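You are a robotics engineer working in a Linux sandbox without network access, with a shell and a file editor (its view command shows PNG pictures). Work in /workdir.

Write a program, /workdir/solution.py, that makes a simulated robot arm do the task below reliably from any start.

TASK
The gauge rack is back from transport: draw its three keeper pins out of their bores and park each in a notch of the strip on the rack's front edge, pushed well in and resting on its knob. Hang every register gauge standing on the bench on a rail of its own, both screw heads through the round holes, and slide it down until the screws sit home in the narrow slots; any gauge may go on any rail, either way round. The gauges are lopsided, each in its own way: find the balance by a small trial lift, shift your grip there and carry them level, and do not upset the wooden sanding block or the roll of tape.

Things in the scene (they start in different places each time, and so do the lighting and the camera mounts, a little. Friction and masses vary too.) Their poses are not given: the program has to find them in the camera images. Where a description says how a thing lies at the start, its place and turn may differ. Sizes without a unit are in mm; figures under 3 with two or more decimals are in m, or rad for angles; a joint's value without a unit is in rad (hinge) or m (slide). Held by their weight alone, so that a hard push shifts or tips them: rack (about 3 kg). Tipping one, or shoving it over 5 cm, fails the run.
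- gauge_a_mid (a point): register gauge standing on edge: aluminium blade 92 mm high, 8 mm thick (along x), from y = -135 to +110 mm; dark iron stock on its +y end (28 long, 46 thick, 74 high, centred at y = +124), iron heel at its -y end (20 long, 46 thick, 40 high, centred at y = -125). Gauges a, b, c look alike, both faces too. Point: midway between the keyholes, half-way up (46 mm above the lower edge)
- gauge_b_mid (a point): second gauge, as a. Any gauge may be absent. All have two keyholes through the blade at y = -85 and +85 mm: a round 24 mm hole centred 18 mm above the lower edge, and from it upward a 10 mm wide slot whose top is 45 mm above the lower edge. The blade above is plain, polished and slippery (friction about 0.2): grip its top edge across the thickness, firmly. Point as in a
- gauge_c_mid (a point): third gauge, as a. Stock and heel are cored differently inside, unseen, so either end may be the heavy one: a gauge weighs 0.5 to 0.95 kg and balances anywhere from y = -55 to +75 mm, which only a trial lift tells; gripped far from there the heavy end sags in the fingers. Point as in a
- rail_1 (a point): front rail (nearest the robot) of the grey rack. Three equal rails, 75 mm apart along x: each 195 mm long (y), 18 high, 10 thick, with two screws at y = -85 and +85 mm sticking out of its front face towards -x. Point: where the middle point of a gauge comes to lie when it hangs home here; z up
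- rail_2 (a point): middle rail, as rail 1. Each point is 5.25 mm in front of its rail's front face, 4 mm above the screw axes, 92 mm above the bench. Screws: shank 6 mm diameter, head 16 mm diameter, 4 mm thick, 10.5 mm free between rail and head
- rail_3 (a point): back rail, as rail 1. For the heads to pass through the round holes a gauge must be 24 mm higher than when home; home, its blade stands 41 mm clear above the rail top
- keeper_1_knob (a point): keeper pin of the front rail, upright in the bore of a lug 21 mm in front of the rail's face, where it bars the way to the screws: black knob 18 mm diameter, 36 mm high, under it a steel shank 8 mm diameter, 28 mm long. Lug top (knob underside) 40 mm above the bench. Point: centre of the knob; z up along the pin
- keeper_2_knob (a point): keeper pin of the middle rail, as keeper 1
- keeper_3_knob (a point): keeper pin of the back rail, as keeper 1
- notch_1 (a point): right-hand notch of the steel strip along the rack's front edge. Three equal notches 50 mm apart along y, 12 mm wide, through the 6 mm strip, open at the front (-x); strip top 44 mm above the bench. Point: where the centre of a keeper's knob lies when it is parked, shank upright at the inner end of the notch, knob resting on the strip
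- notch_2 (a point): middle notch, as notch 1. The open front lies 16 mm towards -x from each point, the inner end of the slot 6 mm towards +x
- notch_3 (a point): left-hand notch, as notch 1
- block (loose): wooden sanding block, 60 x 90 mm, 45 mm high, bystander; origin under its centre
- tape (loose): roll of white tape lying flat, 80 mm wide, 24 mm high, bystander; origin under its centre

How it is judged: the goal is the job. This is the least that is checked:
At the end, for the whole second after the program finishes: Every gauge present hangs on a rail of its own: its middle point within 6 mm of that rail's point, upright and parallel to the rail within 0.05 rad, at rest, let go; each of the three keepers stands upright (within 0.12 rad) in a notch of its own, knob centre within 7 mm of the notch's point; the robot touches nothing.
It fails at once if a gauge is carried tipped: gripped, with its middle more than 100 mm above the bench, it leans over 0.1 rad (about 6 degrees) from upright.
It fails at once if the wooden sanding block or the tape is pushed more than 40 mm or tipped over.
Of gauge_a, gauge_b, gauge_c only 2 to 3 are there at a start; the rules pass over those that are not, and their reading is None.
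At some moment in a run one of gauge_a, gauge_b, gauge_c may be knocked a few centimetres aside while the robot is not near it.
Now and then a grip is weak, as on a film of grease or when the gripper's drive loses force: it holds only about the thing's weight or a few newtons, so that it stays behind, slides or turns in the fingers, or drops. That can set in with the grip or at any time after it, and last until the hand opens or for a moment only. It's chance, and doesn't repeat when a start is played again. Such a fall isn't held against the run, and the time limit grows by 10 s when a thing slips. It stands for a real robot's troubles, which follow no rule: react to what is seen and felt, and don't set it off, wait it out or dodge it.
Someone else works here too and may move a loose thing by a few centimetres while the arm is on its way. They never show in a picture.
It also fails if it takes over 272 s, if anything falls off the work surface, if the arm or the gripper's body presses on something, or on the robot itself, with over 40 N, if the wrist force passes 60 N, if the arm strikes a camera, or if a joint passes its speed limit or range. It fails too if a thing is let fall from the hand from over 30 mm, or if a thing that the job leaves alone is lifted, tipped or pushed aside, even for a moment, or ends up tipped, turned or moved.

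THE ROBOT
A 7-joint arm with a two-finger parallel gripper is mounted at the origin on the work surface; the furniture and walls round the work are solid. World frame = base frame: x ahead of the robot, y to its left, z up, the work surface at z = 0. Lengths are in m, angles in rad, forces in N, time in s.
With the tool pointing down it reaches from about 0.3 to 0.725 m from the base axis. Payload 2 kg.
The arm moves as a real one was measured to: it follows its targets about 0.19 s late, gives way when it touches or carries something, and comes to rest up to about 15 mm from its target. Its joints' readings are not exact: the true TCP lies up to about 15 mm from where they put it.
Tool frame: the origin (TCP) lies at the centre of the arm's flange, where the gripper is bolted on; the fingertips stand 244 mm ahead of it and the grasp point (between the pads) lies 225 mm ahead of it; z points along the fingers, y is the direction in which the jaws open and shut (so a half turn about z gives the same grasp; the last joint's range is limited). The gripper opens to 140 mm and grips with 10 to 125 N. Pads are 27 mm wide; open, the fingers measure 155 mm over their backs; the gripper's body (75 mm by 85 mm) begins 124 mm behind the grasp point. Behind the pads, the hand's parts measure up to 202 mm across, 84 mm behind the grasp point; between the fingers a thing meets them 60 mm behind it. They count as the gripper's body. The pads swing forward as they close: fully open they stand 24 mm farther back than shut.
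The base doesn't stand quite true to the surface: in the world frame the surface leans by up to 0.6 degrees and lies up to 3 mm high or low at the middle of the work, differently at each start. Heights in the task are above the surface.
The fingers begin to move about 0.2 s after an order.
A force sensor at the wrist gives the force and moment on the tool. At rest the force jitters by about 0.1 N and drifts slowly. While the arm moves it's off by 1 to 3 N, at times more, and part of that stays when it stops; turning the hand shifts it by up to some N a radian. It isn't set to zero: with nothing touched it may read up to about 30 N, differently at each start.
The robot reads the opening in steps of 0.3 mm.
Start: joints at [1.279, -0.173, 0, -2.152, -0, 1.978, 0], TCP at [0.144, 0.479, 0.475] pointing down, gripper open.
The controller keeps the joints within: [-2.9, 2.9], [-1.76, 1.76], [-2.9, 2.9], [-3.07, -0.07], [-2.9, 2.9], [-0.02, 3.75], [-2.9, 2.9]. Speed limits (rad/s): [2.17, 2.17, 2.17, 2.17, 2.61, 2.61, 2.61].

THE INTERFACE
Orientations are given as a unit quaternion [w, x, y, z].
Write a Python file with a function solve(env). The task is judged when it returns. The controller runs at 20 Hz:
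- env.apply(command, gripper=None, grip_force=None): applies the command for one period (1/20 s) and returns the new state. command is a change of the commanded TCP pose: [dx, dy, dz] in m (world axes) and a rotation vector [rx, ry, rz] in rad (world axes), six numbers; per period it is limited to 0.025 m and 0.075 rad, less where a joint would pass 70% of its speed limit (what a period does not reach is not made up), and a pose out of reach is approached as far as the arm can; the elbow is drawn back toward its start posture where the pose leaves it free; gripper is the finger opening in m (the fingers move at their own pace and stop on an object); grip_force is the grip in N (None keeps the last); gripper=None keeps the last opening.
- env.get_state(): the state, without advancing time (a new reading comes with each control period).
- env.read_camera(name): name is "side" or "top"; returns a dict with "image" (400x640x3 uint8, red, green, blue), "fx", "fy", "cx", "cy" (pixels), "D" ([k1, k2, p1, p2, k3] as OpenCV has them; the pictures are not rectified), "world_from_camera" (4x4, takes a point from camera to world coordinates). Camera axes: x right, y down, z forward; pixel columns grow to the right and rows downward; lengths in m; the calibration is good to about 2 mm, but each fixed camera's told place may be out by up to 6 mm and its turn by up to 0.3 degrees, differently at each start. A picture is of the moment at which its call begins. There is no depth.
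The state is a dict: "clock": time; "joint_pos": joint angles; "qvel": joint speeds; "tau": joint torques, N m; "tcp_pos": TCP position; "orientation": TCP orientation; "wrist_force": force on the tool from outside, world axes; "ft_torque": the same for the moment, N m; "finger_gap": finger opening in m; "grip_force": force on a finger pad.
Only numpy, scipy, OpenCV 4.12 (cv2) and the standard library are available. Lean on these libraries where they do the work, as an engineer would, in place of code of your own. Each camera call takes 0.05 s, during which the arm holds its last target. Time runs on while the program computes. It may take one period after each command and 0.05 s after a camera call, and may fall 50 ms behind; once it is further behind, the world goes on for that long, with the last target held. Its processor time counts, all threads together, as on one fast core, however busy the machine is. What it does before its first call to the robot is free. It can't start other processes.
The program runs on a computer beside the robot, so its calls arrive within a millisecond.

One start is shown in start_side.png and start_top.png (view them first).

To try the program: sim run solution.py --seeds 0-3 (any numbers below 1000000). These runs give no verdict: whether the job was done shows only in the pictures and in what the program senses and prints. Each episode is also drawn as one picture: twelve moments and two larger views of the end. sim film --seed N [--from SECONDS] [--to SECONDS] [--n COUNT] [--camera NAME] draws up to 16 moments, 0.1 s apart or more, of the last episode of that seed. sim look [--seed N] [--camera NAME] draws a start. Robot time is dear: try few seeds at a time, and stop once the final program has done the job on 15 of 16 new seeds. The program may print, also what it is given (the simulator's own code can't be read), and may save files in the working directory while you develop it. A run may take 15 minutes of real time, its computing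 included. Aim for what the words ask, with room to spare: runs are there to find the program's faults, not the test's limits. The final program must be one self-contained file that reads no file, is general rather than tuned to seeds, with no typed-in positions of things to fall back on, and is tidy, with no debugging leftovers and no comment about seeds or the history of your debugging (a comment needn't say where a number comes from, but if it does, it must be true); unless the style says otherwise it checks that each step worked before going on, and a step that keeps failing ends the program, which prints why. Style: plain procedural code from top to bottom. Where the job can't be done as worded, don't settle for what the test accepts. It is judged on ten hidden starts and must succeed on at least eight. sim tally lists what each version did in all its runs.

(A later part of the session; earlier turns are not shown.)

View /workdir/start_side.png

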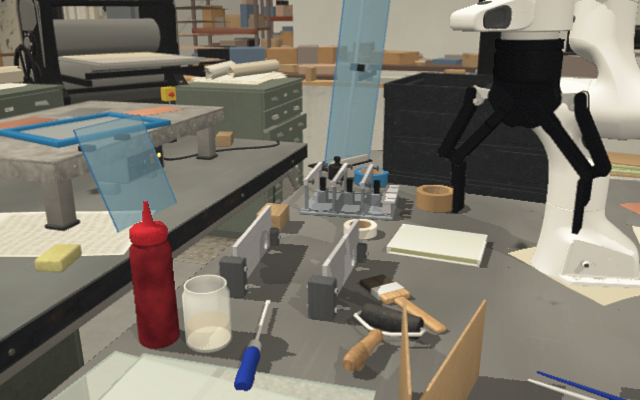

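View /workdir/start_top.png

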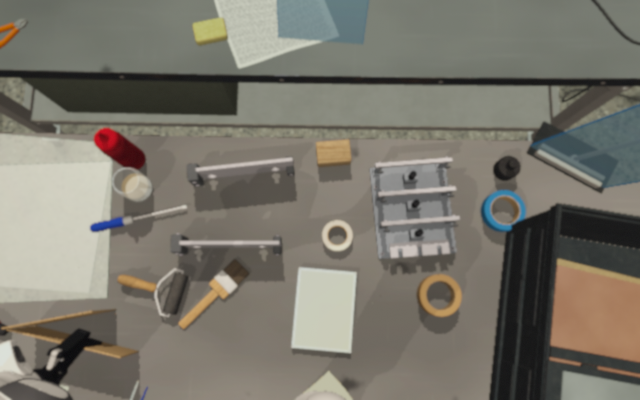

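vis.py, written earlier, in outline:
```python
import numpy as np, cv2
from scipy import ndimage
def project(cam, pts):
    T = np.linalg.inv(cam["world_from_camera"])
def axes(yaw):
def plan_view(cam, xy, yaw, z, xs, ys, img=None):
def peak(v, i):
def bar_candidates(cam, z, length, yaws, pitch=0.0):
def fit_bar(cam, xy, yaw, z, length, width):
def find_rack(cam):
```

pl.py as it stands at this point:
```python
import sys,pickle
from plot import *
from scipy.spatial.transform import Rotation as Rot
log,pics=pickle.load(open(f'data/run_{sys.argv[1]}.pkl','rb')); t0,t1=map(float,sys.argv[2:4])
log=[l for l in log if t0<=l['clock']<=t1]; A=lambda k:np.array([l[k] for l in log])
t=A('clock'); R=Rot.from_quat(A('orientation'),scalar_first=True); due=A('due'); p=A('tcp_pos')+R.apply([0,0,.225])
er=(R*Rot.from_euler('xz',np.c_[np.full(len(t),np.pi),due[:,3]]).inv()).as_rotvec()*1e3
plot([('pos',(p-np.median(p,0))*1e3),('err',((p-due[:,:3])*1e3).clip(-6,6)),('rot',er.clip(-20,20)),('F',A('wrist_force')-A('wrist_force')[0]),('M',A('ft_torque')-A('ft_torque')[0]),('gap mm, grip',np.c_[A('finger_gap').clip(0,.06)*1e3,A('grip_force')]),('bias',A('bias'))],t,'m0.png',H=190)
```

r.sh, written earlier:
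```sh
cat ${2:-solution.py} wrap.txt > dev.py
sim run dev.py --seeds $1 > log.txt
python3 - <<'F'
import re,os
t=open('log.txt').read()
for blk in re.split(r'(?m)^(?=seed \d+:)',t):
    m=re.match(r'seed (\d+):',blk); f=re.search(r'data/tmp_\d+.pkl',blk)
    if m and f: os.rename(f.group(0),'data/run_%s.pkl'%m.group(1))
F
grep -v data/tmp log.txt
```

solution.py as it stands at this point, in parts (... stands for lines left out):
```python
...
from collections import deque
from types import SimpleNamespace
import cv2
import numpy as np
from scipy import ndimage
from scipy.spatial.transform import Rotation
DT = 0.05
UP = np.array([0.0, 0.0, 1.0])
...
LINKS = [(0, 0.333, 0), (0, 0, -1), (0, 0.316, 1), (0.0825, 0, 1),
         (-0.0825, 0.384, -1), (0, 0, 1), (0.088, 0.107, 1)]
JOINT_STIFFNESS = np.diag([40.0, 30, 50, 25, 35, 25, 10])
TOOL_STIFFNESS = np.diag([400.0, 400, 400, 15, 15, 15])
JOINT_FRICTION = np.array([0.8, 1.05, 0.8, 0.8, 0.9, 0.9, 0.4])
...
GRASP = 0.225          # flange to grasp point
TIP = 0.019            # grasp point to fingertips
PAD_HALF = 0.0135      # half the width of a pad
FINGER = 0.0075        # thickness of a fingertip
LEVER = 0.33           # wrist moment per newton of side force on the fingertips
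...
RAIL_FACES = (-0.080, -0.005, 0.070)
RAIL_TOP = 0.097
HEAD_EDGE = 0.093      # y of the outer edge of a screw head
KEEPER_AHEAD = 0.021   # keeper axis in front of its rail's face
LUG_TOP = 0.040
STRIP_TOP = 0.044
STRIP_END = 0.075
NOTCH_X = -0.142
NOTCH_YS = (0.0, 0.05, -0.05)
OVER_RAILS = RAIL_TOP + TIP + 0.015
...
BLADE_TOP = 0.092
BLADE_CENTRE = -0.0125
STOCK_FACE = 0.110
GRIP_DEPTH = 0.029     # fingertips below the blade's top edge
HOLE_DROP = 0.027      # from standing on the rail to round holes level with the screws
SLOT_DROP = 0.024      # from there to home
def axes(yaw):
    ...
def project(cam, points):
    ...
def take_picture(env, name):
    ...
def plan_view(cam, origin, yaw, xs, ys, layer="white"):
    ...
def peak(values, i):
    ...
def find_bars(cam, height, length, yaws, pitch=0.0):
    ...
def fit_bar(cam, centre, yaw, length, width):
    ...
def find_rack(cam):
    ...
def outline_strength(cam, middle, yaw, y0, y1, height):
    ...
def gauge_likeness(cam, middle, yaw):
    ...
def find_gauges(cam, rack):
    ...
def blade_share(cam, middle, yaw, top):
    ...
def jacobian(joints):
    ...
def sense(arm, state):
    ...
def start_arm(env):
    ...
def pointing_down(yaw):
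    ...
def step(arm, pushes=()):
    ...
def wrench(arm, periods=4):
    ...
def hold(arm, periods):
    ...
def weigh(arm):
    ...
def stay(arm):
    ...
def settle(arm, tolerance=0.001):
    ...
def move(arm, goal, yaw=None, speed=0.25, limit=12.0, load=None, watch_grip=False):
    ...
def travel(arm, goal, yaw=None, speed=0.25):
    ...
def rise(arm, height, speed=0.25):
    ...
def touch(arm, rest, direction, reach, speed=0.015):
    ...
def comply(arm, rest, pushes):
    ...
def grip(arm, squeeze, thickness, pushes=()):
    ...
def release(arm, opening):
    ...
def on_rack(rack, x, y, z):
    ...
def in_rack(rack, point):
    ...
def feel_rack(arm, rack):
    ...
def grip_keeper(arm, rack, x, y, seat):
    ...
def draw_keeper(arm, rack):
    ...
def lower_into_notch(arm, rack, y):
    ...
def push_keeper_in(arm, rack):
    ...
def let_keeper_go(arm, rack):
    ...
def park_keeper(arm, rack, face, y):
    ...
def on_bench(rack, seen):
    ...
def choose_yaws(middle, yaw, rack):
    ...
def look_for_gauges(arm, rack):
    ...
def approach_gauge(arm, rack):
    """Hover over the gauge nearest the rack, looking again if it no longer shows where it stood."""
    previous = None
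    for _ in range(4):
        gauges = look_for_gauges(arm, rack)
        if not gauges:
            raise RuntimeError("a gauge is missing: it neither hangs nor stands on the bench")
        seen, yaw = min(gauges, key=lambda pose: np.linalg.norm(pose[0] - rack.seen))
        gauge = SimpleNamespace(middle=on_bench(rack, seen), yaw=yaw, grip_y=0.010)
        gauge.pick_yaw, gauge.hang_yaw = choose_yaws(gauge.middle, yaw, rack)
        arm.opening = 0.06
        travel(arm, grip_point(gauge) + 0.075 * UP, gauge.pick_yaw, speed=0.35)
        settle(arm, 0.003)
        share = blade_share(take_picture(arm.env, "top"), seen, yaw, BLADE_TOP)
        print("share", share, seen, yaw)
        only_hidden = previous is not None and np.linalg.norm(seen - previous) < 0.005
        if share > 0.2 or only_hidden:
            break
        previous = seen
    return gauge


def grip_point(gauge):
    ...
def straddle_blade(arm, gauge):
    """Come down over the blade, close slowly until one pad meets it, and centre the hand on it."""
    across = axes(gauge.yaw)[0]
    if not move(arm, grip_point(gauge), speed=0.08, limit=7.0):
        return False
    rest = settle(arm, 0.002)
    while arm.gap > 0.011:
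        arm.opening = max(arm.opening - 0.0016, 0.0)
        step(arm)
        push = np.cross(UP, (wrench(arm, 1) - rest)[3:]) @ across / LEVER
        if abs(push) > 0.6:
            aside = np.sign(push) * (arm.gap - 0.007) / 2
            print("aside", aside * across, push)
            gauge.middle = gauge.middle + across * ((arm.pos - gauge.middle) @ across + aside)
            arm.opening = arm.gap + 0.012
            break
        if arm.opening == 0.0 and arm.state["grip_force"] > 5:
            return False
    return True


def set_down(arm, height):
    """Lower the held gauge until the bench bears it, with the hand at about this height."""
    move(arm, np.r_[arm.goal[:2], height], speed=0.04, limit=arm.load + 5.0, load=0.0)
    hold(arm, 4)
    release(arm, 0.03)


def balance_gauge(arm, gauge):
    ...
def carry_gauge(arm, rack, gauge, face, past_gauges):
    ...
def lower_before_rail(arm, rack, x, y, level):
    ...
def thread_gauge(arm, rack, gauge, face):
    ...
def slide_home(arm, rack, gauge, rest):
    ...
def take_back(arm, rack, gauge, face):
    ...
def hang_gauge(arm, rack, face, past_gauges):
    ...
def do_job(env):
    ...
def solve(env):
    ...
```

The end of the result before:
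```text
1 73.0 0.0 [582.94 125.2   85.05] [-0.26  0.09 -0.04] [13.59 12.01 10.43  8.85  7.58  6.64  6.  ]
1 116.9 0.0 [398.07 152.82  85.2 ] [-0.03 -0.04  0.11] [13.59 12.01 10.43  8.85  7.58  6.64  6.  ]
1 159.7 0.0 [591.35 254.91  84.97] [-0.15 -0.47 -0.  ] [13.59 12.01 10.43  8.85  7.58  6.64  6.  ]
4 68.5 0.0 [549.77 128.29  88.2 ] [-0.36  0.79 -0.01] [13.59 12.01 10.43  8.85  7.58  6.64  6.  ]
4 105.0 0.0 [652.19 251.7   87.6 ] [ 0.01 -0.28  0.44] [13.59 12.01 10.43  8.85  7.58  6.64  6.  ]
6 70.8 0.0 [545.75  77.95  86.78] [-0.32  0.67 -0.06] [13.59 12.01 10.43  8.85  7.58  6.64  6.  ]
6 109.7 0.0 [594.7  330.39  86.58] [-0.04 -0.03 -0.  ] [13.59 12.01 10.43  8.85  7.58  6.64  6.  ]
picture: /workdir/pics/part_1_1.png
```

```bash
cd /workdir; cat solution.py > t.py; cat >> t.py <<'E'

def do_job(env):
    arm = start_arm(env); cam = take_picture(env, "top"); rack = find_rack(cam)
    rack.offset=np.array([-0.0008,-0.0094,0])
    seen,yaw=min(find_gauges(cam,rack),key=lambda p:p[0][0])
    g=SimpleNamespace(middle=on_bench(rack,seen),yaw=yaw,grip_y=.01); pk,_=choose_yaws(g.middle,yaw,rack)
    arm.squeeze=60.; arm.opening=.06; g.middle=g.middle+.01*axes(yaw)[0]
    travel(arm,grip_point(g)+.05*UP,pk); travel(arm,grip_point(g)); settle(arm)
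    for o in (.06,.036,.03,.024,.018,.012,.006,.06):
        while arm.opening>o: arm.opening-=.001; step(arm)
        arm.opening=o; hold(arm,12); take_picture(env,'side'); print(o,arm.gap,arm.state['grip_force'],wrench(arm))
E
bash r.sh 2 t.py; python3 - <<'E'
import pickle,cv2,numpy as np
log,pics=pickle.load(open('data/run_2.pkl','rb'))
ims=[cv2.resize(p[2]['image'][180:320,280:390,::-1],None,fx=4,fy=4,interpolation=cv2.INTER_CUBIC) for p in pics[1:9]]
cv2.imwrite('m0.png',np.vstack([np.hstack(ims[:4]),np.hstack(ims[4:])]))
E
```

View /workdir/m0.png

```text
seed 2: ran (13.38 s, 0.13 s of it while the program computed)
  peaks (forces smoothed over 0.04 s; joint_speed as a share of its limit): {'wrist_N': 1.96, 'joint_speed': 0.21}; upsets: ['gauge_a was moved 19 mm at 2.3 s']
  printed:
    4.7 0.06 0.060039999999999996 0.0 [ -0.197   -5.0386 -19.4562   0.0901   0.2744  -0.0746]
    6.6 0.036 0.036024 0.0 [ -0.1164  -5.1878 -19.5078   0.0943   0.2753  -0.08  ]
    7.5 0.03 0.030019999999999998 0.44245426543056965 [ -1.5207  -4.9509 -19.6709   0.1567   0.5559  -0.0751]
    8.5 0.024 0.024016 0.551354493945837 [ -1.7019  -4.6637 -19.8268   0.2515   0.6145  -0.0783]
    9.4 0.018 0.018012 0.5623316019773483 [ -1.4423  -5.1039 -20.1585   0.1837   0.6231  -0.0745]
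    10.4 0.012 0.012008 0.5508952215313911 [ -1.6184  -5.0638 -20.4188   0.2064   0.6327  -0.0771]
    11.3 0.006 0.006952 27.2291100025177 [ -1.0267  -6.0054 -21.0475  -0.0884   0.3632  -0.0572]
    12.0 0.06 0.060039999999999996 0.0 [ -0.237   -5.5155 -20.113    0.1027   0.2944  -0.0815]
seed 2 drawn, picture: /workdir/pics/film_34_2.png
1 run
```

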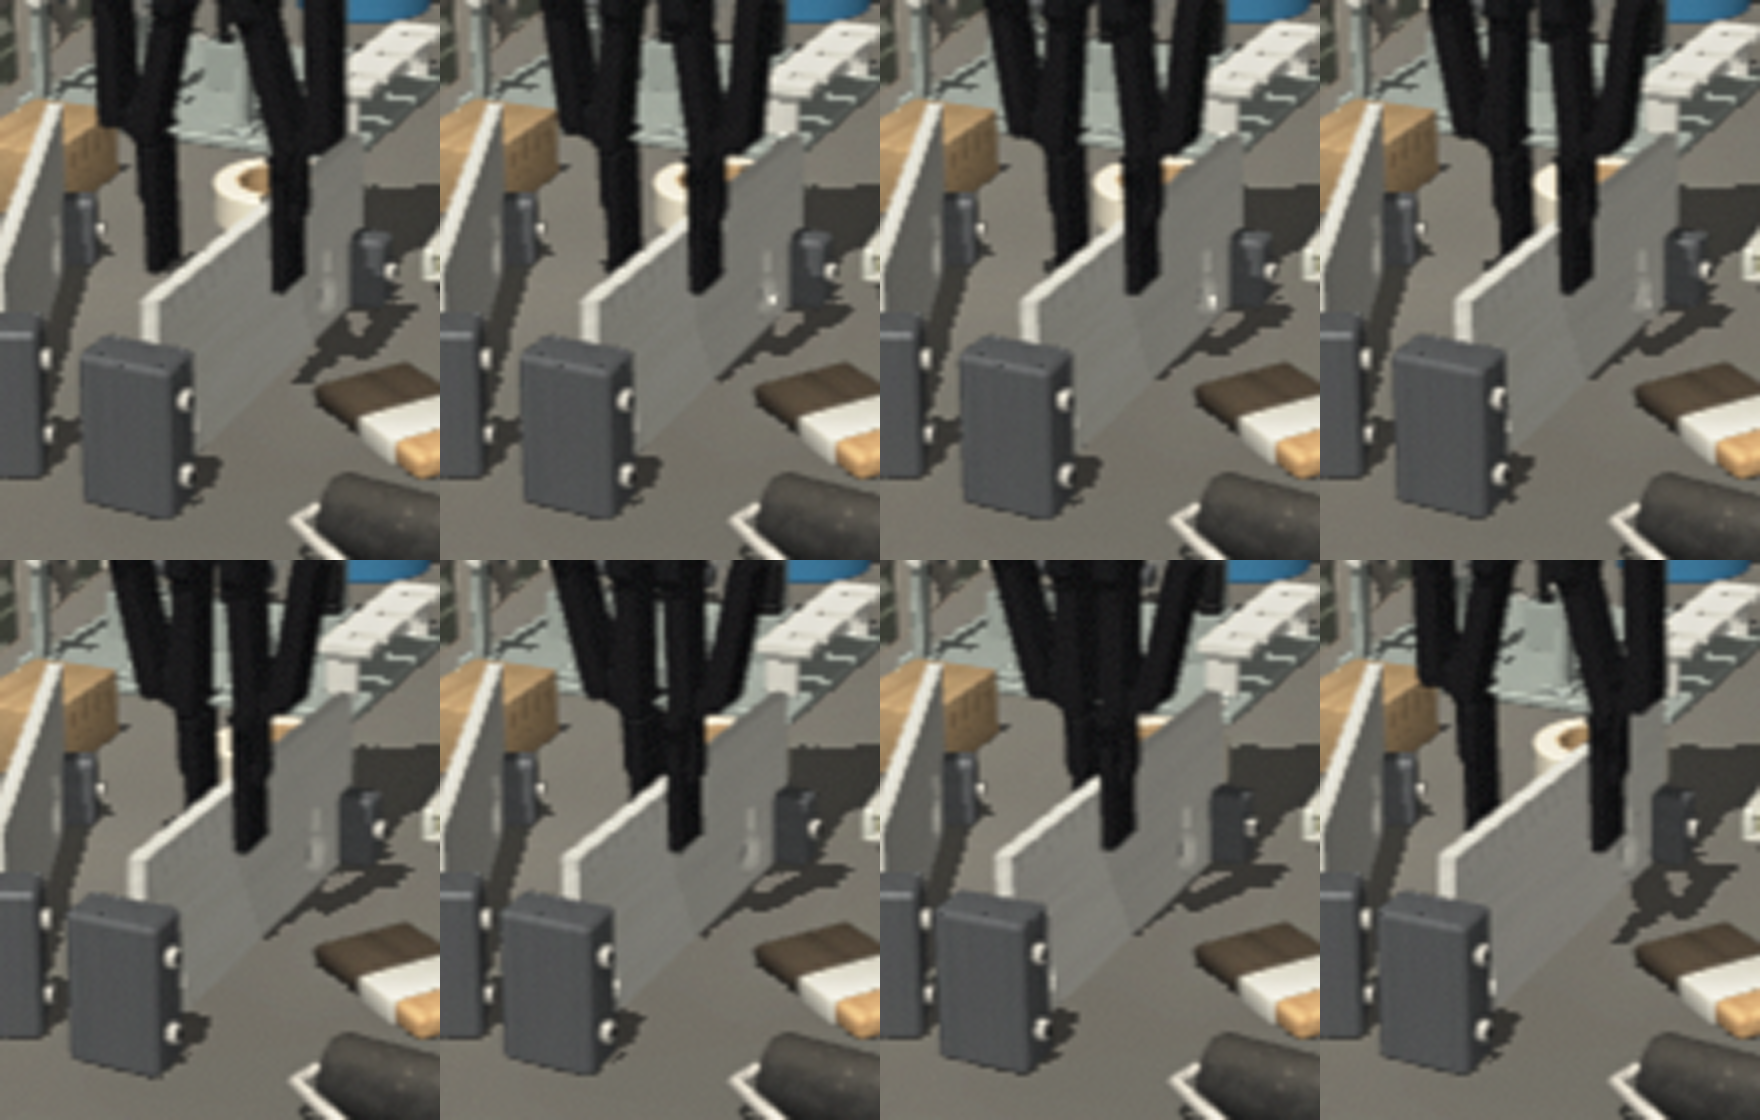

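```bash
cd /workdir; python3 - <<'E'
s=open('solution.py').read()
def rep(a,b):
    global s
    assert s.count(a)==1,a
    s=s.replace(a,b)
a=s.index("    while arm.gap > 0.011:"); b=s.index("def set_down")
s=s[:a]+'''    while arm.gap > 0.014:
        arm.opening = max(arm.opening - 0.002, 0.013)
        step(arm)
        push = np.cross(UP, (wrench(arm, 1) - rest)[3:]) @ across / LEVER
        if arm.state["grip_force"] > 0.005 and abs(push) > 0.15:
            aside = np.sign(push) * (arm.gap - 0.008) / 2
            print("aside", aside * across, push)
            gauge.middle = gauge.middle + across * ((arm.pos - gauge.middle) @ across + aside)
            break
    arm.opening = arm.gap + 0.012
    hold(arm, 4)
    return True


'''+s[b:]
rep("if share > 0.2 or","if share > 0.17 or")
open('solution.py','w').write(s)
E
bash r.sh 7-14 | grep -v -E "notch 0 .*False|end .*True False|keeper parked|gauge hung|drawn"
```

```text
seed 7: ran (137.08 s, 0.58 s of it while the program computed)
  peaks (forces smoothed over 0.04 s; joint_speed as a share of its limit): {'wrist_N': 15.56, 'joint_speed': 0.51}; upsets: ['gauge_a knocked at 30.2 s']
  printed:
    14.9 rack felt [ 1.8 -7.4  1.4] mm from where it was seen
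    33.0 the keeper did not come along; gripping again
    66.0 share 0.06382978723404255 [0.5063 0.1277 0.    ] 3.5058335316621316
    70.5 share 0.06382978723404255 [0.5063 0.1277 0.    ] 3.5067349900020486
    77.0 trial lift at 10 mm: 6.1 N, balance -51 mm off False [-0.0249  0.0455  0.    ] -1.205653990382641
    81.7 trial lift at -42 mm: 6.1 N, balance +4 mm off False [-0.0064 -0.0071  0.    ] -1.205653990382641
    87.1 rail top -0.0021548260059620072
    92.0 y corr 0.0011563875658468642
    96.2 in -0.0019121978531786588 [-0.0021 -0.     -0.0014] -0.003577852683688043
    98.4 home 0.02445619478351438 False
    103.4 share 0.40425531914893614 [0.4882 0.2639 0.    ] 0.7533975552966794
    106.6 aside [0.0023 0.0021 0.    ] 0.6866448442560119
    110.2 trial lift at 10 mm: 7.6 N, balance +50 mm off False [-0.0401  0.0316  0.    ] -0.8173987714982172
    114.9 trial lift at 60 mm: 7.8 N, balance +3 mm off False [-0.0084 -0.0037  0.    ] -0.8173987714982172
    121.9 rail top -0.0037132826101985983
    127.1 y corr -0.003216099354933291
    131.0 in -0.0019197164146114998 [-0.002  -0.0003 -0.0007] -0.0026141991700205924
    133.1 home 0.02457289782552137 False
seed 8: ran (179.87 s, 0.72 s of it while the program computed)
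  peaks (forces smoothed over 0.04 s; joint_speed as a share of its limit): {'wrist_N': 16.81, 'joint_speed': 0.41}; upsets: ['gauge_c knocked at 15.6 s', 'gauge_a was moved 16 mm at 60.7 s']
  printed:
    15.4 rack felt [ 4.4 -5.4  2.6] mm from where it was seen
    61.9 share 0.0 [0.5241 0.2016 0.    ] 0.025539223609958733
    67.1 share 0.44680851063829785 [0.5108 0.2082 0.    ] 0.024633532542621205
    73.7 trial lift at 9 mm: 7.4 N, balance +51 mm off False [-0.0074  0.0511  0.    ] 1.5954298593375178
    78.5 trial lift at 61 mm: 7.6 N, balance -2 mm off False [-0.0071 -0.0021  0.    ] 1.5954298593375178
    85.2 rail top 0.002620618124554497
    90.6 y corr -0.003280762305222479
    94.7 in -0.0013180382130361379 [-0.0016 -0.0004 -0.0016] -0.0065157862302474
    97.0 home 0.02600058707020439 False
    102.2 share 0.574468085106383 [0.6478 0.2462 0.    ] -0.28935162026881156
    108.2 trial lift at 10 mm: -0.5 N, balance +0 mm off True [-0.0628 -0.1068  0.    ] 1.281444706526085
    111.6 trial lift at 10 mm: 1.0 N, balance +0 mm off True [-0.1119 -0.0469  0.    ] 1.281444706526085
    115.4 trial lift at 11 mm: 6.7 N, balance -45 mm off False [-0.02   -0.0414  0.    ] 1.281444706526085
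    120.0 trial lift at -35 mm: 6.5 N, balance -3 mm off False [-0.0072 -0.0011  0.    ] 1.281444706526085
    127.0 rail top 0.001538608686409093
    132.3 y corr -0.003170715809319345
    136.1 in -0.003289203502215195 [-0.0034  0.     -0.0014] -0.0071342366199982354
    138.3 home 0.0248589961958188 False
    143.3 share 0.5106382978723404 [0.4341 0.2959 0.    ] -0.1582839216961356
    149.9 trial lift at 10 mm: 8.5 N, balance +17 mm off False [-0.0055  0.0181  0.    ] 1.412512405098761
    153.7 trial lift at 27 mm: 2.1 N, balance +0 mm off True [-0.0988 -0.061   0.    ] 1.412512405098761
    157.6 trial lift at 27 mm: 8.9 N, balance -1 mm off False [-0.0081  0.0005  0.    ] 1.412512405098761
    163.9 rail top 0.002536519993684039
    169.6 y corr -0.002771329055797845
    173.4 in -0.0024495813754651097 [-0.0025 -0.0004 -0.0011] -0.005565986634788356
    175.8 home 0.026153988001930945 False
seed 9: ran (122.71 s, 0.71 s of it while the program computed)
  peaks (forces smoothed over 0.04 s; joint_speed as a share of its limit): {'wrist_N': 15.87, 'joint_speed': 0.42}; upsets: ['gauge_c knocked at 39.2 s', 'gauge_a was moved 22 mm at 98.7 s']
  printed:
    15.2 rack felt [ -4.2 -10.9   3.3] mm from where it was seen
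    33.0 the keeper did not come along; gripping again
    66.0 share 0.3829787234042553 [0.6149 0.1057 0.    ] -0.3143521139116303
    72.6 trial lift at 10 mm: 5.8 N, balance -39 mm off False [-0.0146 -0.0366  0.    ] 1.2564442128832662
    77.2 trial lift at -28 mm: 5.6 N, balance -2 mm off False [-0.0085  0.0002  0.    ] 1.2564442128832662
    82.2 rail top 0.0024321126744497046
    87.6 y corr -0.004244447433278349
    91.9 in -0.002709569731622563 [-0.0031 -0.0001 -0.0014] -0.000904120671980424
    94.2 home 0.024677350405769932 False
    99.0 share 0.425531914893617 [0.4936 0.1834 0.    ] -0.18595941575871977
    100.4 no good grip on the gauge; looking again
    106.0 share 0.425531914893617 [0.4935 0.1834 0.    ] -0.1856566439586831
    107.3 no good grip on the gauge; looking again
    112.9 share 0.425531914893617 [0.4935 0.1835 0.    ] -0.1857880449760472
    114.3 no good grip on the gauge; looking again
    119.8 share 0.425531914893617 [0.4935 0.1834 0.    ] -0.18561495379417317
    121.2 no good grip on the gauge; looking again
    121.2 stopped: a gauge could not be hung
seed 10: ran (171.01 s, 0.71 s of it while the program computed)
  peaks (forces smoothed over 0.04 s; joint_speed as a share of its limit): {'wrist_N': 16.79, 'joint_speed': 0.49}; upsets: ['gauge_b knocked at 16.2 s']
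  printed:
    14.5 rack felt [  5.1 -10.    3.9] mm from where it was seen
    61.6 share 0.06382978723404255 [0.535  0.1055 0.    ] 2.9730025686965202
    66.0 share 0.06382978723404255 [0.5351 0.1056 0.    ] 2.97404750893384
    72.5 trial lift at 10 mm: 6.3 N, balance -48 mm off False [ 0.0037  0.0484 -0.    ] 1.4032511821389435
    77.4 trial lift at -39 mm: 6.2 N, balance -1 mm off False [-0.0034  0.0016  0.    ] 1.4032511821389435
    82.5 rail top -0.000340069593817216
    87.2 y corr 0.0012348068419500424
    91.5 in -0.0023634974634778178 [-0.0026 -0.0002 -0.0013] 0.002951545466096883
    93.7 home 0.025154619051344 False
    98.9 share 0.5106382978723404 [0.4319 0.2393 0.    ] -0.10048533521984727
    102.1 aside [-0.0025  0.0002 -0.    ] -0.6956642559537151
    105.4 trial lift at 10 mm: 6.8 N, balance +24 mm off False [-0.0032  0.024   0.    ] 1.4703109915750492
    110.3 trial lift at 34 mm: 7.3 N, balance -5 mm off False [-0.0025 -0.0049  0.    ] 1.4703109915750492
    114.5 trial lift at 30 mm: 6.8 N, balance +3 mm off False [-0.0056  0.0035  0.    ] 1.4703109915750492
    121.6 rail top -0.0005390468266801007
    126.9 y corr -0.0024541566767293972
    130.7 in -0.002517857981784986 [-0.0026  0.     -0.0007] 0.0032286293783021502
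    133.0 home 0.02507331002026772 False
    138.2 share 0.5319148936170213 [0.6478 0.2657 0.    ] -0.19582353964539806
    144.8 trial lift at 10 mm: 6.9 N, balance +35 mm off False [ 0.0031  0.0353 -0.    ] 1.3749727871494986
    149.4 trial lift at 46 mm: 6.8 N, balance +3 mm off False [-0.0043  0.0042  0.    ] 1.3749727871494986
    155.7 rail top -0.00033873962100489097
    161.1 y corr -0.0003961669348538574
    164.9 in -0.002603939905135383 [-0.0026 -0.0001 -0.0001] 0.0030895545001419222
    167.0 home 0.024374014982206343 False
seed 11: ran (161.15 s, 0.65 s of it while the program computed)
  peaks (forces smoothed over 0.04 s; joint_speed as a share of its limit): {'wrist_N': 14.59, 'joint_speed': 0.43}; upsets: ['gauge_c knocked at 23.2 s']
  printed:
    15.7 rack felt [10.7 -7.  -0.2] mm from where it was seen
    62.7 share 0.46808510638297873 [0.4763 0.1954 0.    ] 0.00913390330191422
    65.9 aside [0.0031 0.     0.    ] 0.17262131500352274
    69.5 trial lift at 10 mm: 6.7 N, balance -3 mm off False [-0.0078 -0.0028  0.    ] 1.5799302300968108
    76.2 rail top 0.004529101730228857
    81.6 y corr -0.0038237920326902076
    85.8 in -0.002724951937767839 [-0.0029 -0.0002 -0.0017] -0.012103487998826434
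    88.1 home 0.025147241998798392 False
    93.9 share 0.2978723404255319 [0.637  0.1944 0.    ] 3.104348861861242
    96.9 aside [ 0.0059 -0.0002 -0.    ] -0.22736001158363364
    100.3 trial lift at 9 mm: 6.0 N, balance -47 mm off False [-0.0082  0.0477  0.    ] 1.5335525350663453
    104.9 trial lift at -38 mm: 5.9 N, balance -1 mm off False [-0.0093  0.001   0.    ] 1.5335525350663453
    111.7 rail top 0.0013741962379930084
    116.5 y corr -0.0014833463492666607
    121.0 in -0.001813402374603098 [-0.002  -0.0001 -0.0011] -0.009924299571272055
    123.1 home 0.025037978281777257 False
    127.8 share 0.44680851063829785 [0.5287 0.2081 0.    ] -0.035308168126839116
    131.0 aside [ 0.0041 -0.0001  0.    ] 0.28978425086081927
    134.6 trial lift at 11 mm: 8.4 N, balance +46 mm off False [-0.0083  0.0461  0.    ] 1.5354881586680575
    139.4 trial lift at 57 mm: 8.5 N, balance -1 mm off False [-0.0098 -0.0002  0.    ] 1.5354881586680575
    145.5 rail top 0.0012350432978249781
    150.8 y corr -0.0005594407881055891
    154.9 in -0.00151146001718383 [-0.0014 -0.0005 -0.0012] -0.009531843968348497
    157.2 home 0.024442410268274956 False
seed 12: ran (199.26 s, 0.51 s of it while the program computed)
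  peaks (forces smoothed over 0.04 s; joint_speed as a share of its limit): {'wrist_N': 17.89, 'joint_speed': 0.42}; upsets: ['gauge_a knocked at 15.1 s']
  printed:
    14.6 rack felt [  3.6 -12.    3.8] mm from where it was seen
    18.4 the keeper did not come along; gripping again
    38.1 the keeper did not come along; gripping again
    72.1 share 0.1702127659574468 [0.5565 0.1117 0.    ] 3.1709414753055363
    78.6 trial lift at 10 mm: 6.3 N, balance -47 mm off False [-0.0102  0.0463  0.    ] 1.6001451485106397
    84.3 trial lift at -37 mm: 7.1 N, balance +156 mm off False [ 0.0107 -0.156   0.    ] 1.6001451485106397
    90.1 trial lift at 89 mm: 6.4 N, balance -109 mm off False [-0.0124  0.1086  0.    ] 1.6001451485106397
    95.6 trial lift at -20 mm: 6.4 N, balance -16 mm off False [-0.0133  0.016   0.    ] 1.6001451485106397
    99.3 trial lift at -37 mm: 1.4 N, balance +0 mm off True [-0.3271 -0.0484  0.    ] 1.6001451485106397
    103.2 trial lift at -37 mm: 6.7 N, balance -2 mm off False [-0.0315  0.0013  0.    ] 1.6001451485106397
    109.4 rail top 0.0033994306572050492
    114.7 y corr -0.0016436775622119953
    118.9 in -0.002291006845302604 [-0.0026  0.0001 -0.0019] 0.0014400773348963725
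    121.2 home 0.025092697127517855 False
    126.3 share 0.3191489361702128 [0.5027 0.2948 0.    ] 3.279873445726039
    132.9 trial lift at 10 mm: 7.9 N, balance +43 mm off False [-0.0033 -0.0436  0.    ] 1.7090771189311424
    137.4 trial lift at 52 mm: 7.9 N, balance +4 mm off False [-0.0101 -0.0059  0.    ] 1.7090771189311424
    144.5 rail top 0.003785451578263932
    149.8 y corr -4.958568823285742e-05
    154.6 in -0.0031323117222505125 [-0.0034 -0.0001 -0.0011] 0.0011843521386460942
    156.9 home 0.024905695275195067 False
    162.8 share 0.3829787234042553 [0.6014 0.2967 0.    ] 3.1340895439490417
    169.3 trial lift at 11 mm: 5.7 N, balance +10 mm off False [-0.0089 -0.0099  0.    ] 1.5632932171541452
    173.7 trial lift at 20 mm: 5.6 N, balance -6 mm off False [-0.0087  0.0062  0.    ] 1.5632932171541452
    177.8 trial lift at 14 mm: 6.3 N, balance +3 mm off False [-0.0094 -0.003   0.    ] 1.5632932171541452
    184.2 rail top 0.002339364520957954
    189.2 y corr 0.0013980303296438675
    192.9 in -0.0030443572711995187 [-0.0032  0.0001 -0.0012] 0.0019497761093389965
    195.1 home 0.02491085873068896 False
seed 13: ran (164.27 s, 0.57 s of it while the program computed)
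  peaks (forces smoothed over 0.04 s; joint_speed as a share of its limit): {'wrist_N': 18.26, 'joint_speed': 0.43}; upsets: ['gauge_a knocked at 48.4 s', 'gauge_a was moved 32 mm at 60.4 s']
  printed:
    15.1 rack felt [ 0.1 -9.5  2.4] mm from where it was seen
    61.6 share 0.425531914893617 [0.5527 0.1302 0.    ] 0.167452770086949
    67.6 trial lift at 9 mm: 1.8 N, balance +0 mm off True [-0.1573 -0.0492  0.    ] 1.7382490968818456
    71.5 trial lift at 9 mm: 6.5 N, balance -30 mm off False [ 0.0028 -0.03    0.    ] 1.7382490968818456
    76.1 trial lift at -20 mm: 6.3 N, balance +1 mm off False [-0.0063 -0.0002  0.    ] 1.7382490968818456
    81.6 rail top -0.0003685772261485809
    87.0 y corr -0.0045016557414041605
    90.9 in -0.0026350862743562548 [-0.0032 -0.     -0.0013] 0.0004960079123474959
    93.2 home 0.024737902471605372 False
    98.2 share 0.5106382978723404 [0.6135 0.234  0.    ] 0.0676098986015597
    104.9 trial lift at 9 mm: 7.2 N, balance +38 mm off False [-0.0077  0.0373  0.    ] 1.6384062253964562
    109.4 trial lift at 47 mm: 7.5 N, balance -2 mm off False [-0.0063 -0.0023  0.    ] 1.6384062253964562
    116.3 rail top 0.0003278232313228546
    121.5 y corr -0.0037951735287477806
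    125.5 in -0.001967552523894546 [-0.0022  0.     -0.0015] 0.0016718501090484672
    127.7 home 0.0250604754476719 False
    132.5 share 0.3191489361702128 [0.4522 0.22   0.    ] 3.2364368091839797
    139.0 trial lift at 10 mm: 6.5 N, balance -5 mm off False [-0.0051  0.0047  0.    ] 1.6656404823890831
    143.1 trial lift at 4 mm: 6.0 N, balance +4 mm off False [-0.0048 -0.0042  0.    ] 1.6656404823890831
    149.2 rail top -7.535596107244302e-05
    154.2 y corr 0.0026355715659986518
    158.0 in -0.002904267727179416 [-0.0029  0.0001 -0.0015] 0.0027907603081918086
    160.1 home 0.02477876352396227 False
seed 14: ran (167.46 s, 0.56 s of it while the program computed)
  peaks (forces smoothed over 0.04 s; joint_speed as a share of its limit): {'wrist_N': 18.69, 'joint_speed': 0.48}; upsets: ['gauge_c knocked at 47.6 s']
  printed:
    15.1 rack felt [  3.2 -14.4   2.6] mm from where it was seen
    61.6 share 0.44680851063829785 [0.5156 0.1786 0.    ] 0.11791893768490537
    68.2 trial lift at 10 mm: 6.6 N, balance -29 mm off False [-0.0049 -0.0294  0.    ] 1.688715264479802
    72.6 trial lift at -19 mm: 6.7 N, balance -2 mm off False [-0.0097 -0.003   0.    ] 1.688715264479802
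    79.1 rail top 0.00321216705383387
    84.5 y corr -0.0029485737952139913
    88.7 in -0.0029355202287868754 [-0.003  -0.0002 -0.0014] -0.010587916543364662
    90.9 home 0.02473946220042053 False
    96.0 share 0.3404255319148936 [0.4013 0.2634 0.    ] 3.1392486183256922
    102.5 trial lift at 11 mm: 7.0 N, balance -8 mm off False [-0.0157  0.0082  0.    ] 1.5684522915307957
    106.6 trial lift at 1 mm: 6.7 N, balance -4 mm off False [-0.0513  0.0039  0.    ] 1.5684522915307957
    113.7 rail top 0.004697476150220592
    118.1 y corr 0.0028903166791154483
    123.0 in -0.0029365035955028805 [-0.003  -0.0007 -0.0017] -0.007713836854314593
    125.2 home 0.0250750860280278 False
    130.3 share 0.5957446808510638 [0.6456 0.2988 0.    ] -0.14944727999895743
    133.5 aside [ 0.0031 -0.0005  0.    ] 1.1110878997995044
    137.1 trial lift at 10 mm: 7.7 N, balance +50 mm off False [-0.003   0.0508  0.    ] 1.421349046795939
    141.3 trial lift at 60 mm: 2.1 N, balance +0 mm off True [-0.2013 -0.0755  0.    ] 1.421349046795939
    145.1 trial lift at 60 mm: 7.2 N, balance +2 mm off False [-0.0094  0.0035  0.    ] 1.421349046795939
    152.0 rail top 0.002321097872785116
    157.4 y corr -0.0010266304170397922
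    161.2 in -0.0021519156624392743 [-0.0022 -0.0002 -0.0008] -0.008480659762178266
    163.5 home 0.026101648305613817 False
8 run
```

```bash
cd /workdir; python3 - <<'E'
import pickle,cv2,numpy as np
ims=[]
for s,ks in ((9,(-5,-4)),(12,(1,2)),(14,(3,4))):
    log,pics=pickle.load(open(f'data/run_{s}.pkl','rb'))
    ims.append(np.hstack([cv2.resize(pics[k][2]['image'][110:290,130:400,::-1],None,fx=3,fy=3,interpolation=cv2.INTER_CUBIC) for k in ks]))
cv2.imwrite('m1.png',np.vstack(ims))
from vis import project
from scipy.spatial.transform import Rotation as Rot
log,pics=pickle.load(open('data/exp1.pkl','rb'))
for k in (0,1):
    _,cam,s=pics[k]; R=Rot.from_quat(s['orientation'],scalar_first=True); im=cam['image'].max(2).astype(float); out=[]
    for d in np.arange(.01,.24,.02):
        u,v=project(cam,s['tcp_pos']+R.apply([0,0,d])); xs=np.arange(int(u)-32,int(u)+33); w=np.clip((70-im[int(round(v)),xs])/40,0,1)
        out.append(round(float((w@xs)/w.sum()-u),1))
    print(out)
E
python3 pl.py 12 76 104
```

View /workdir/m1.png

View /workdir/m0.png

```text
[nan, 0.5, 0.7, 1.1, -1.5, -0.2, 2.0, 1.7, 2.3, 0.9, 1.6, 0.1]
[nan, -1.0, -1.0, -0.5, 1.2, -0.6, 0.0, -0.1, 0.3, 1.2, 1.7, 2.1]
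<stdin>:14: RuntimeWarning: invalid value encountered in scalar divide
```

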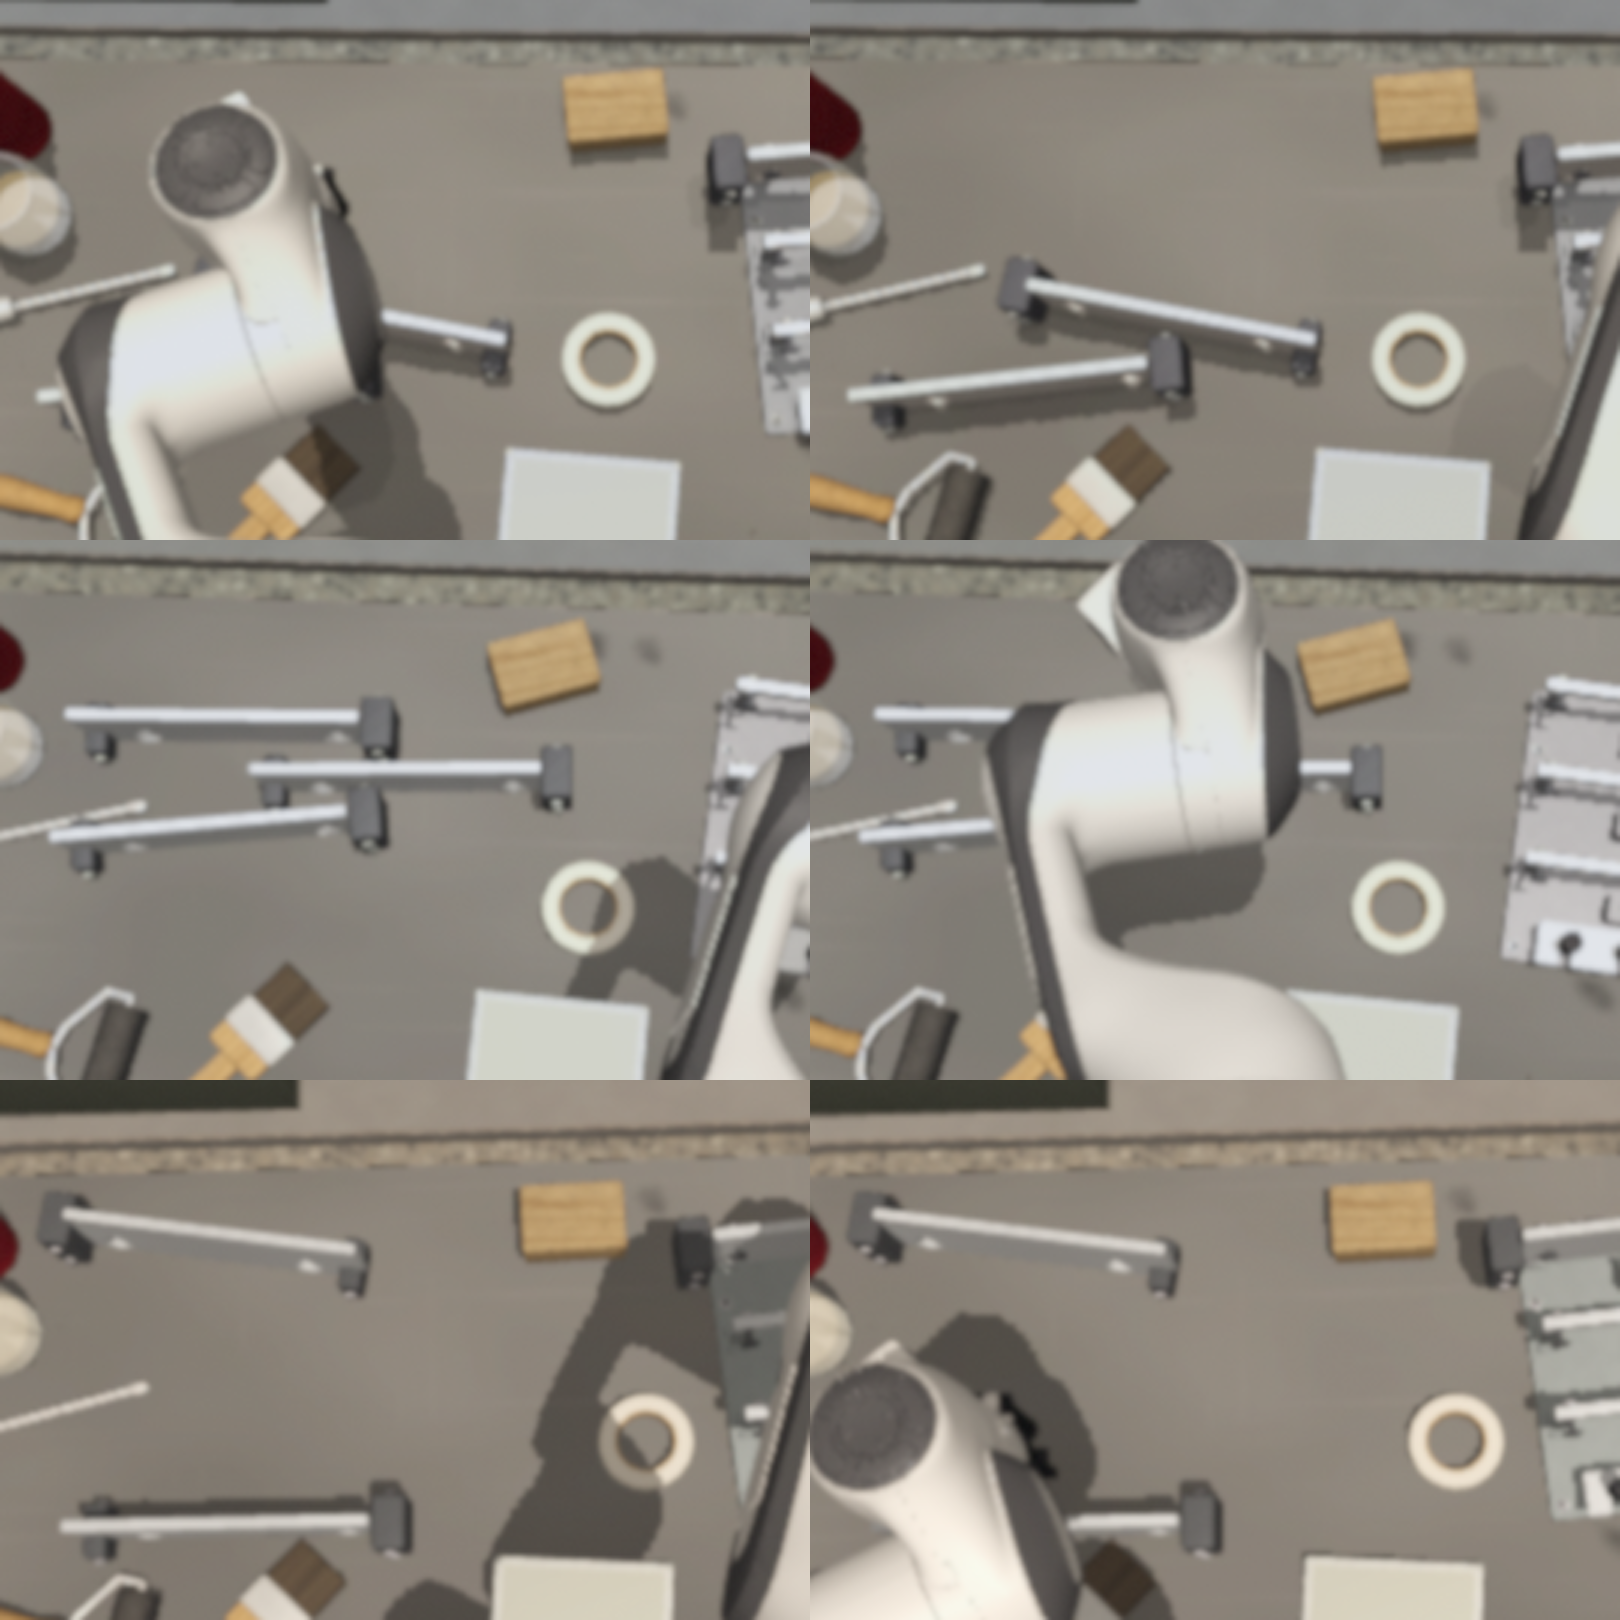

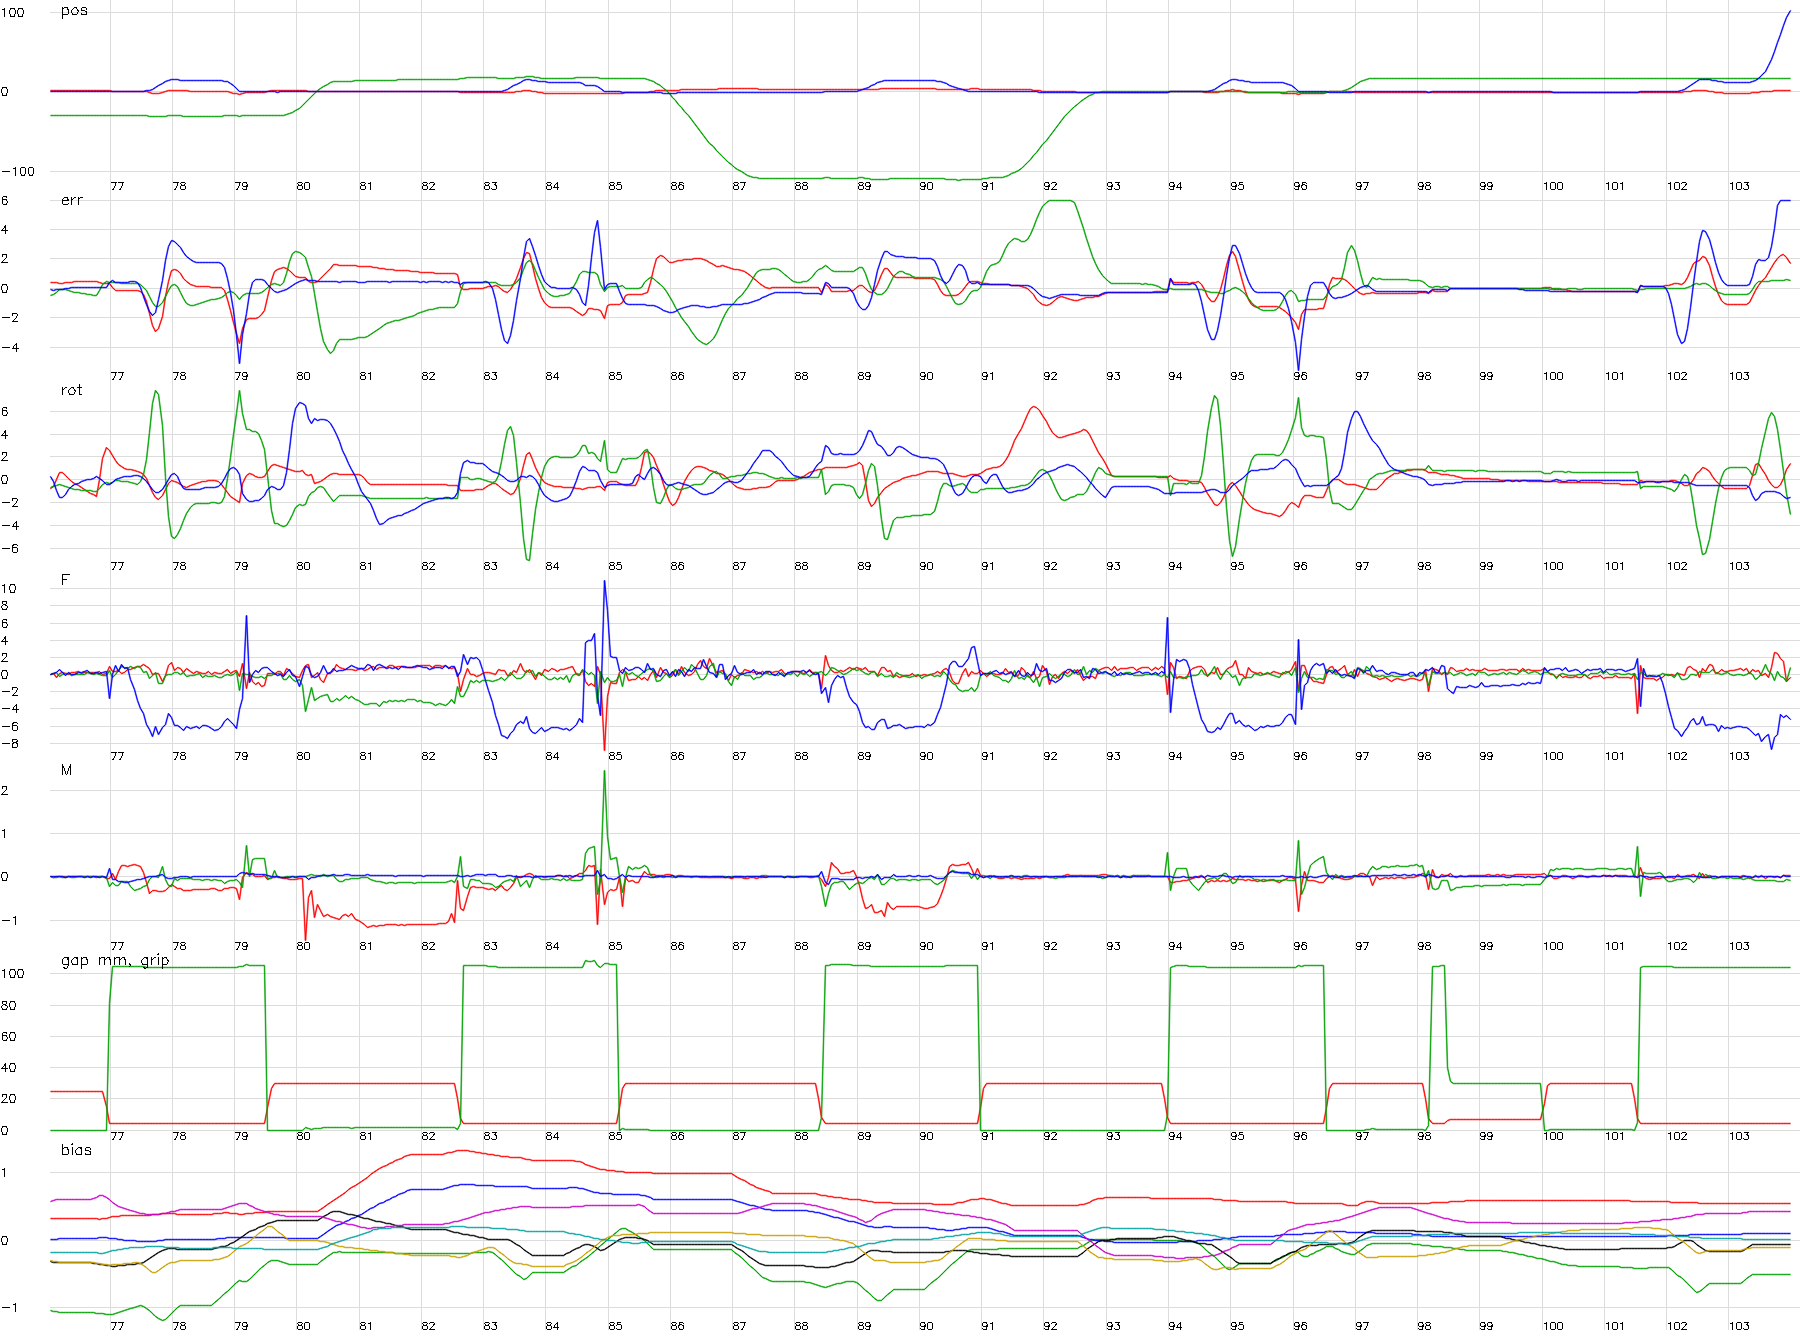

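```bash
cd /workdir; python3 - <<'E'
import re,numpy as np,pickle,cv2
import solution as S
np.set_printoptions(precision=4,suppress=True)
t=open('log.txt').read(); A=[];b=[]
for blk in re.split(r'(?m)^(?=seed \d+:)',t)[1:]:
    for l in blk.split('\n'):
        m=re.search(r'share \S+ \[(.*?)\] (\S+)',l)
        if m: p=np.array(m[1].split(),float); yaw=float(m[2])
        m=re.search(r'False \[(.*?)\]',l)
        if m and 'trial' in l:
            v=np.array(m[1].split(),float); ac=S.axes(yaw)[0]; r,tt=S.axes(np.arctan2(p[1],p[0]))
            if abs(v@ac)<.02: A.append([ac@r,ac@tt]); b.append(v@ac)
for ang,val in ((.6,-.0006),(.82,.001),(.82,.0015),(2.0,.0089),(-1.85,-.0017)): A+=[[np.cos(ang),np.sin(ang)]]*2; b+=[val]*2
c=np.linalg.lstsq(A,b,rcond=None)[0]; print(c,c/.36,(np.array(A)@c-b).std())
ims=[]
for s in (1,4,6,7,8,10,11,12,13,14):
    log,pics=pickle.load(open(f'data/run_{s}.pkl','rb'))
    cam=lambda k:S.take_picture(type('E',(),{'read_camera':lambda n:pics[k][2]}),'top')
    rack=S.find_rack(cam(0)); c=cam(-2); ex,ey=S.axes(rack.yaw)
    print(s,[round(max(S.blade_share(c,rack.seen+(f-.00525)*ex,rack.yaw+a,.138) for a in (0,np.pi)),2) for f in S.RAIL_FACES],
      [round(float(S.plan_view(c,rack.seen+.07*S.UP,rack.yaw,S.NOTCH_X+np.array([-.003,0,.003]),y+np.array([-.003,0,.003])).mean())) for y in S.NOTCH_YS])
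    ims.append(S.plan_view(c,rack.seen+.138*S.UP,rack.yaw,np.arange(.12,-.2,-.001),np.arange(.18,-.18,-.001),'colour').clip(0,255).astype(np.uint8))
cv2.imwrite('m0.png',np.vstack([np.hstack(ims[:5]),np.hstack(ims[5:])])[...,::-1])
E
```

View /workdir/m0.png

```text
[-0.0059  0.0052] [-0.0165  0.0145] 0.0031421543228113496
1 [np.float64(0.17), np.float64(0.15), np.float64(1.0)] [59, 55, 59]
4 [np.float64(0.17), np.float64(0.21), np.float64(0.81)] [60, 62, 65]
6 [np.float64(0.19), np.float64(0.19), np.float64(0.81)] [79, 79, 78]
7 [np.float64(0.21), np.float64(0.68), np.float64(0.81)] [66, 65, 73]
8 [np.float64(0.17), np.float64(0.19), np.float64(0.94)] [74, 73, 78]
10 [np.float64(0.19), np.float64(0.23), np.float64(1.0)] [82, 82, 88]
11 [np.float64(0.79), np.float64(1.0), np.float64(1.0)] [49, 44, 49]
12 [np.float64(0.17), np.float64(0.23), np.float64(1.0)] [81, 81, 83]
13 [np.float64(0.19), np.float64(0.47), np.float64(1.0)] [94, 94, 95]
14 [np.float64(1.0), np.float64(1.0), np.float64(1.0)] [74, 72, 78]
```

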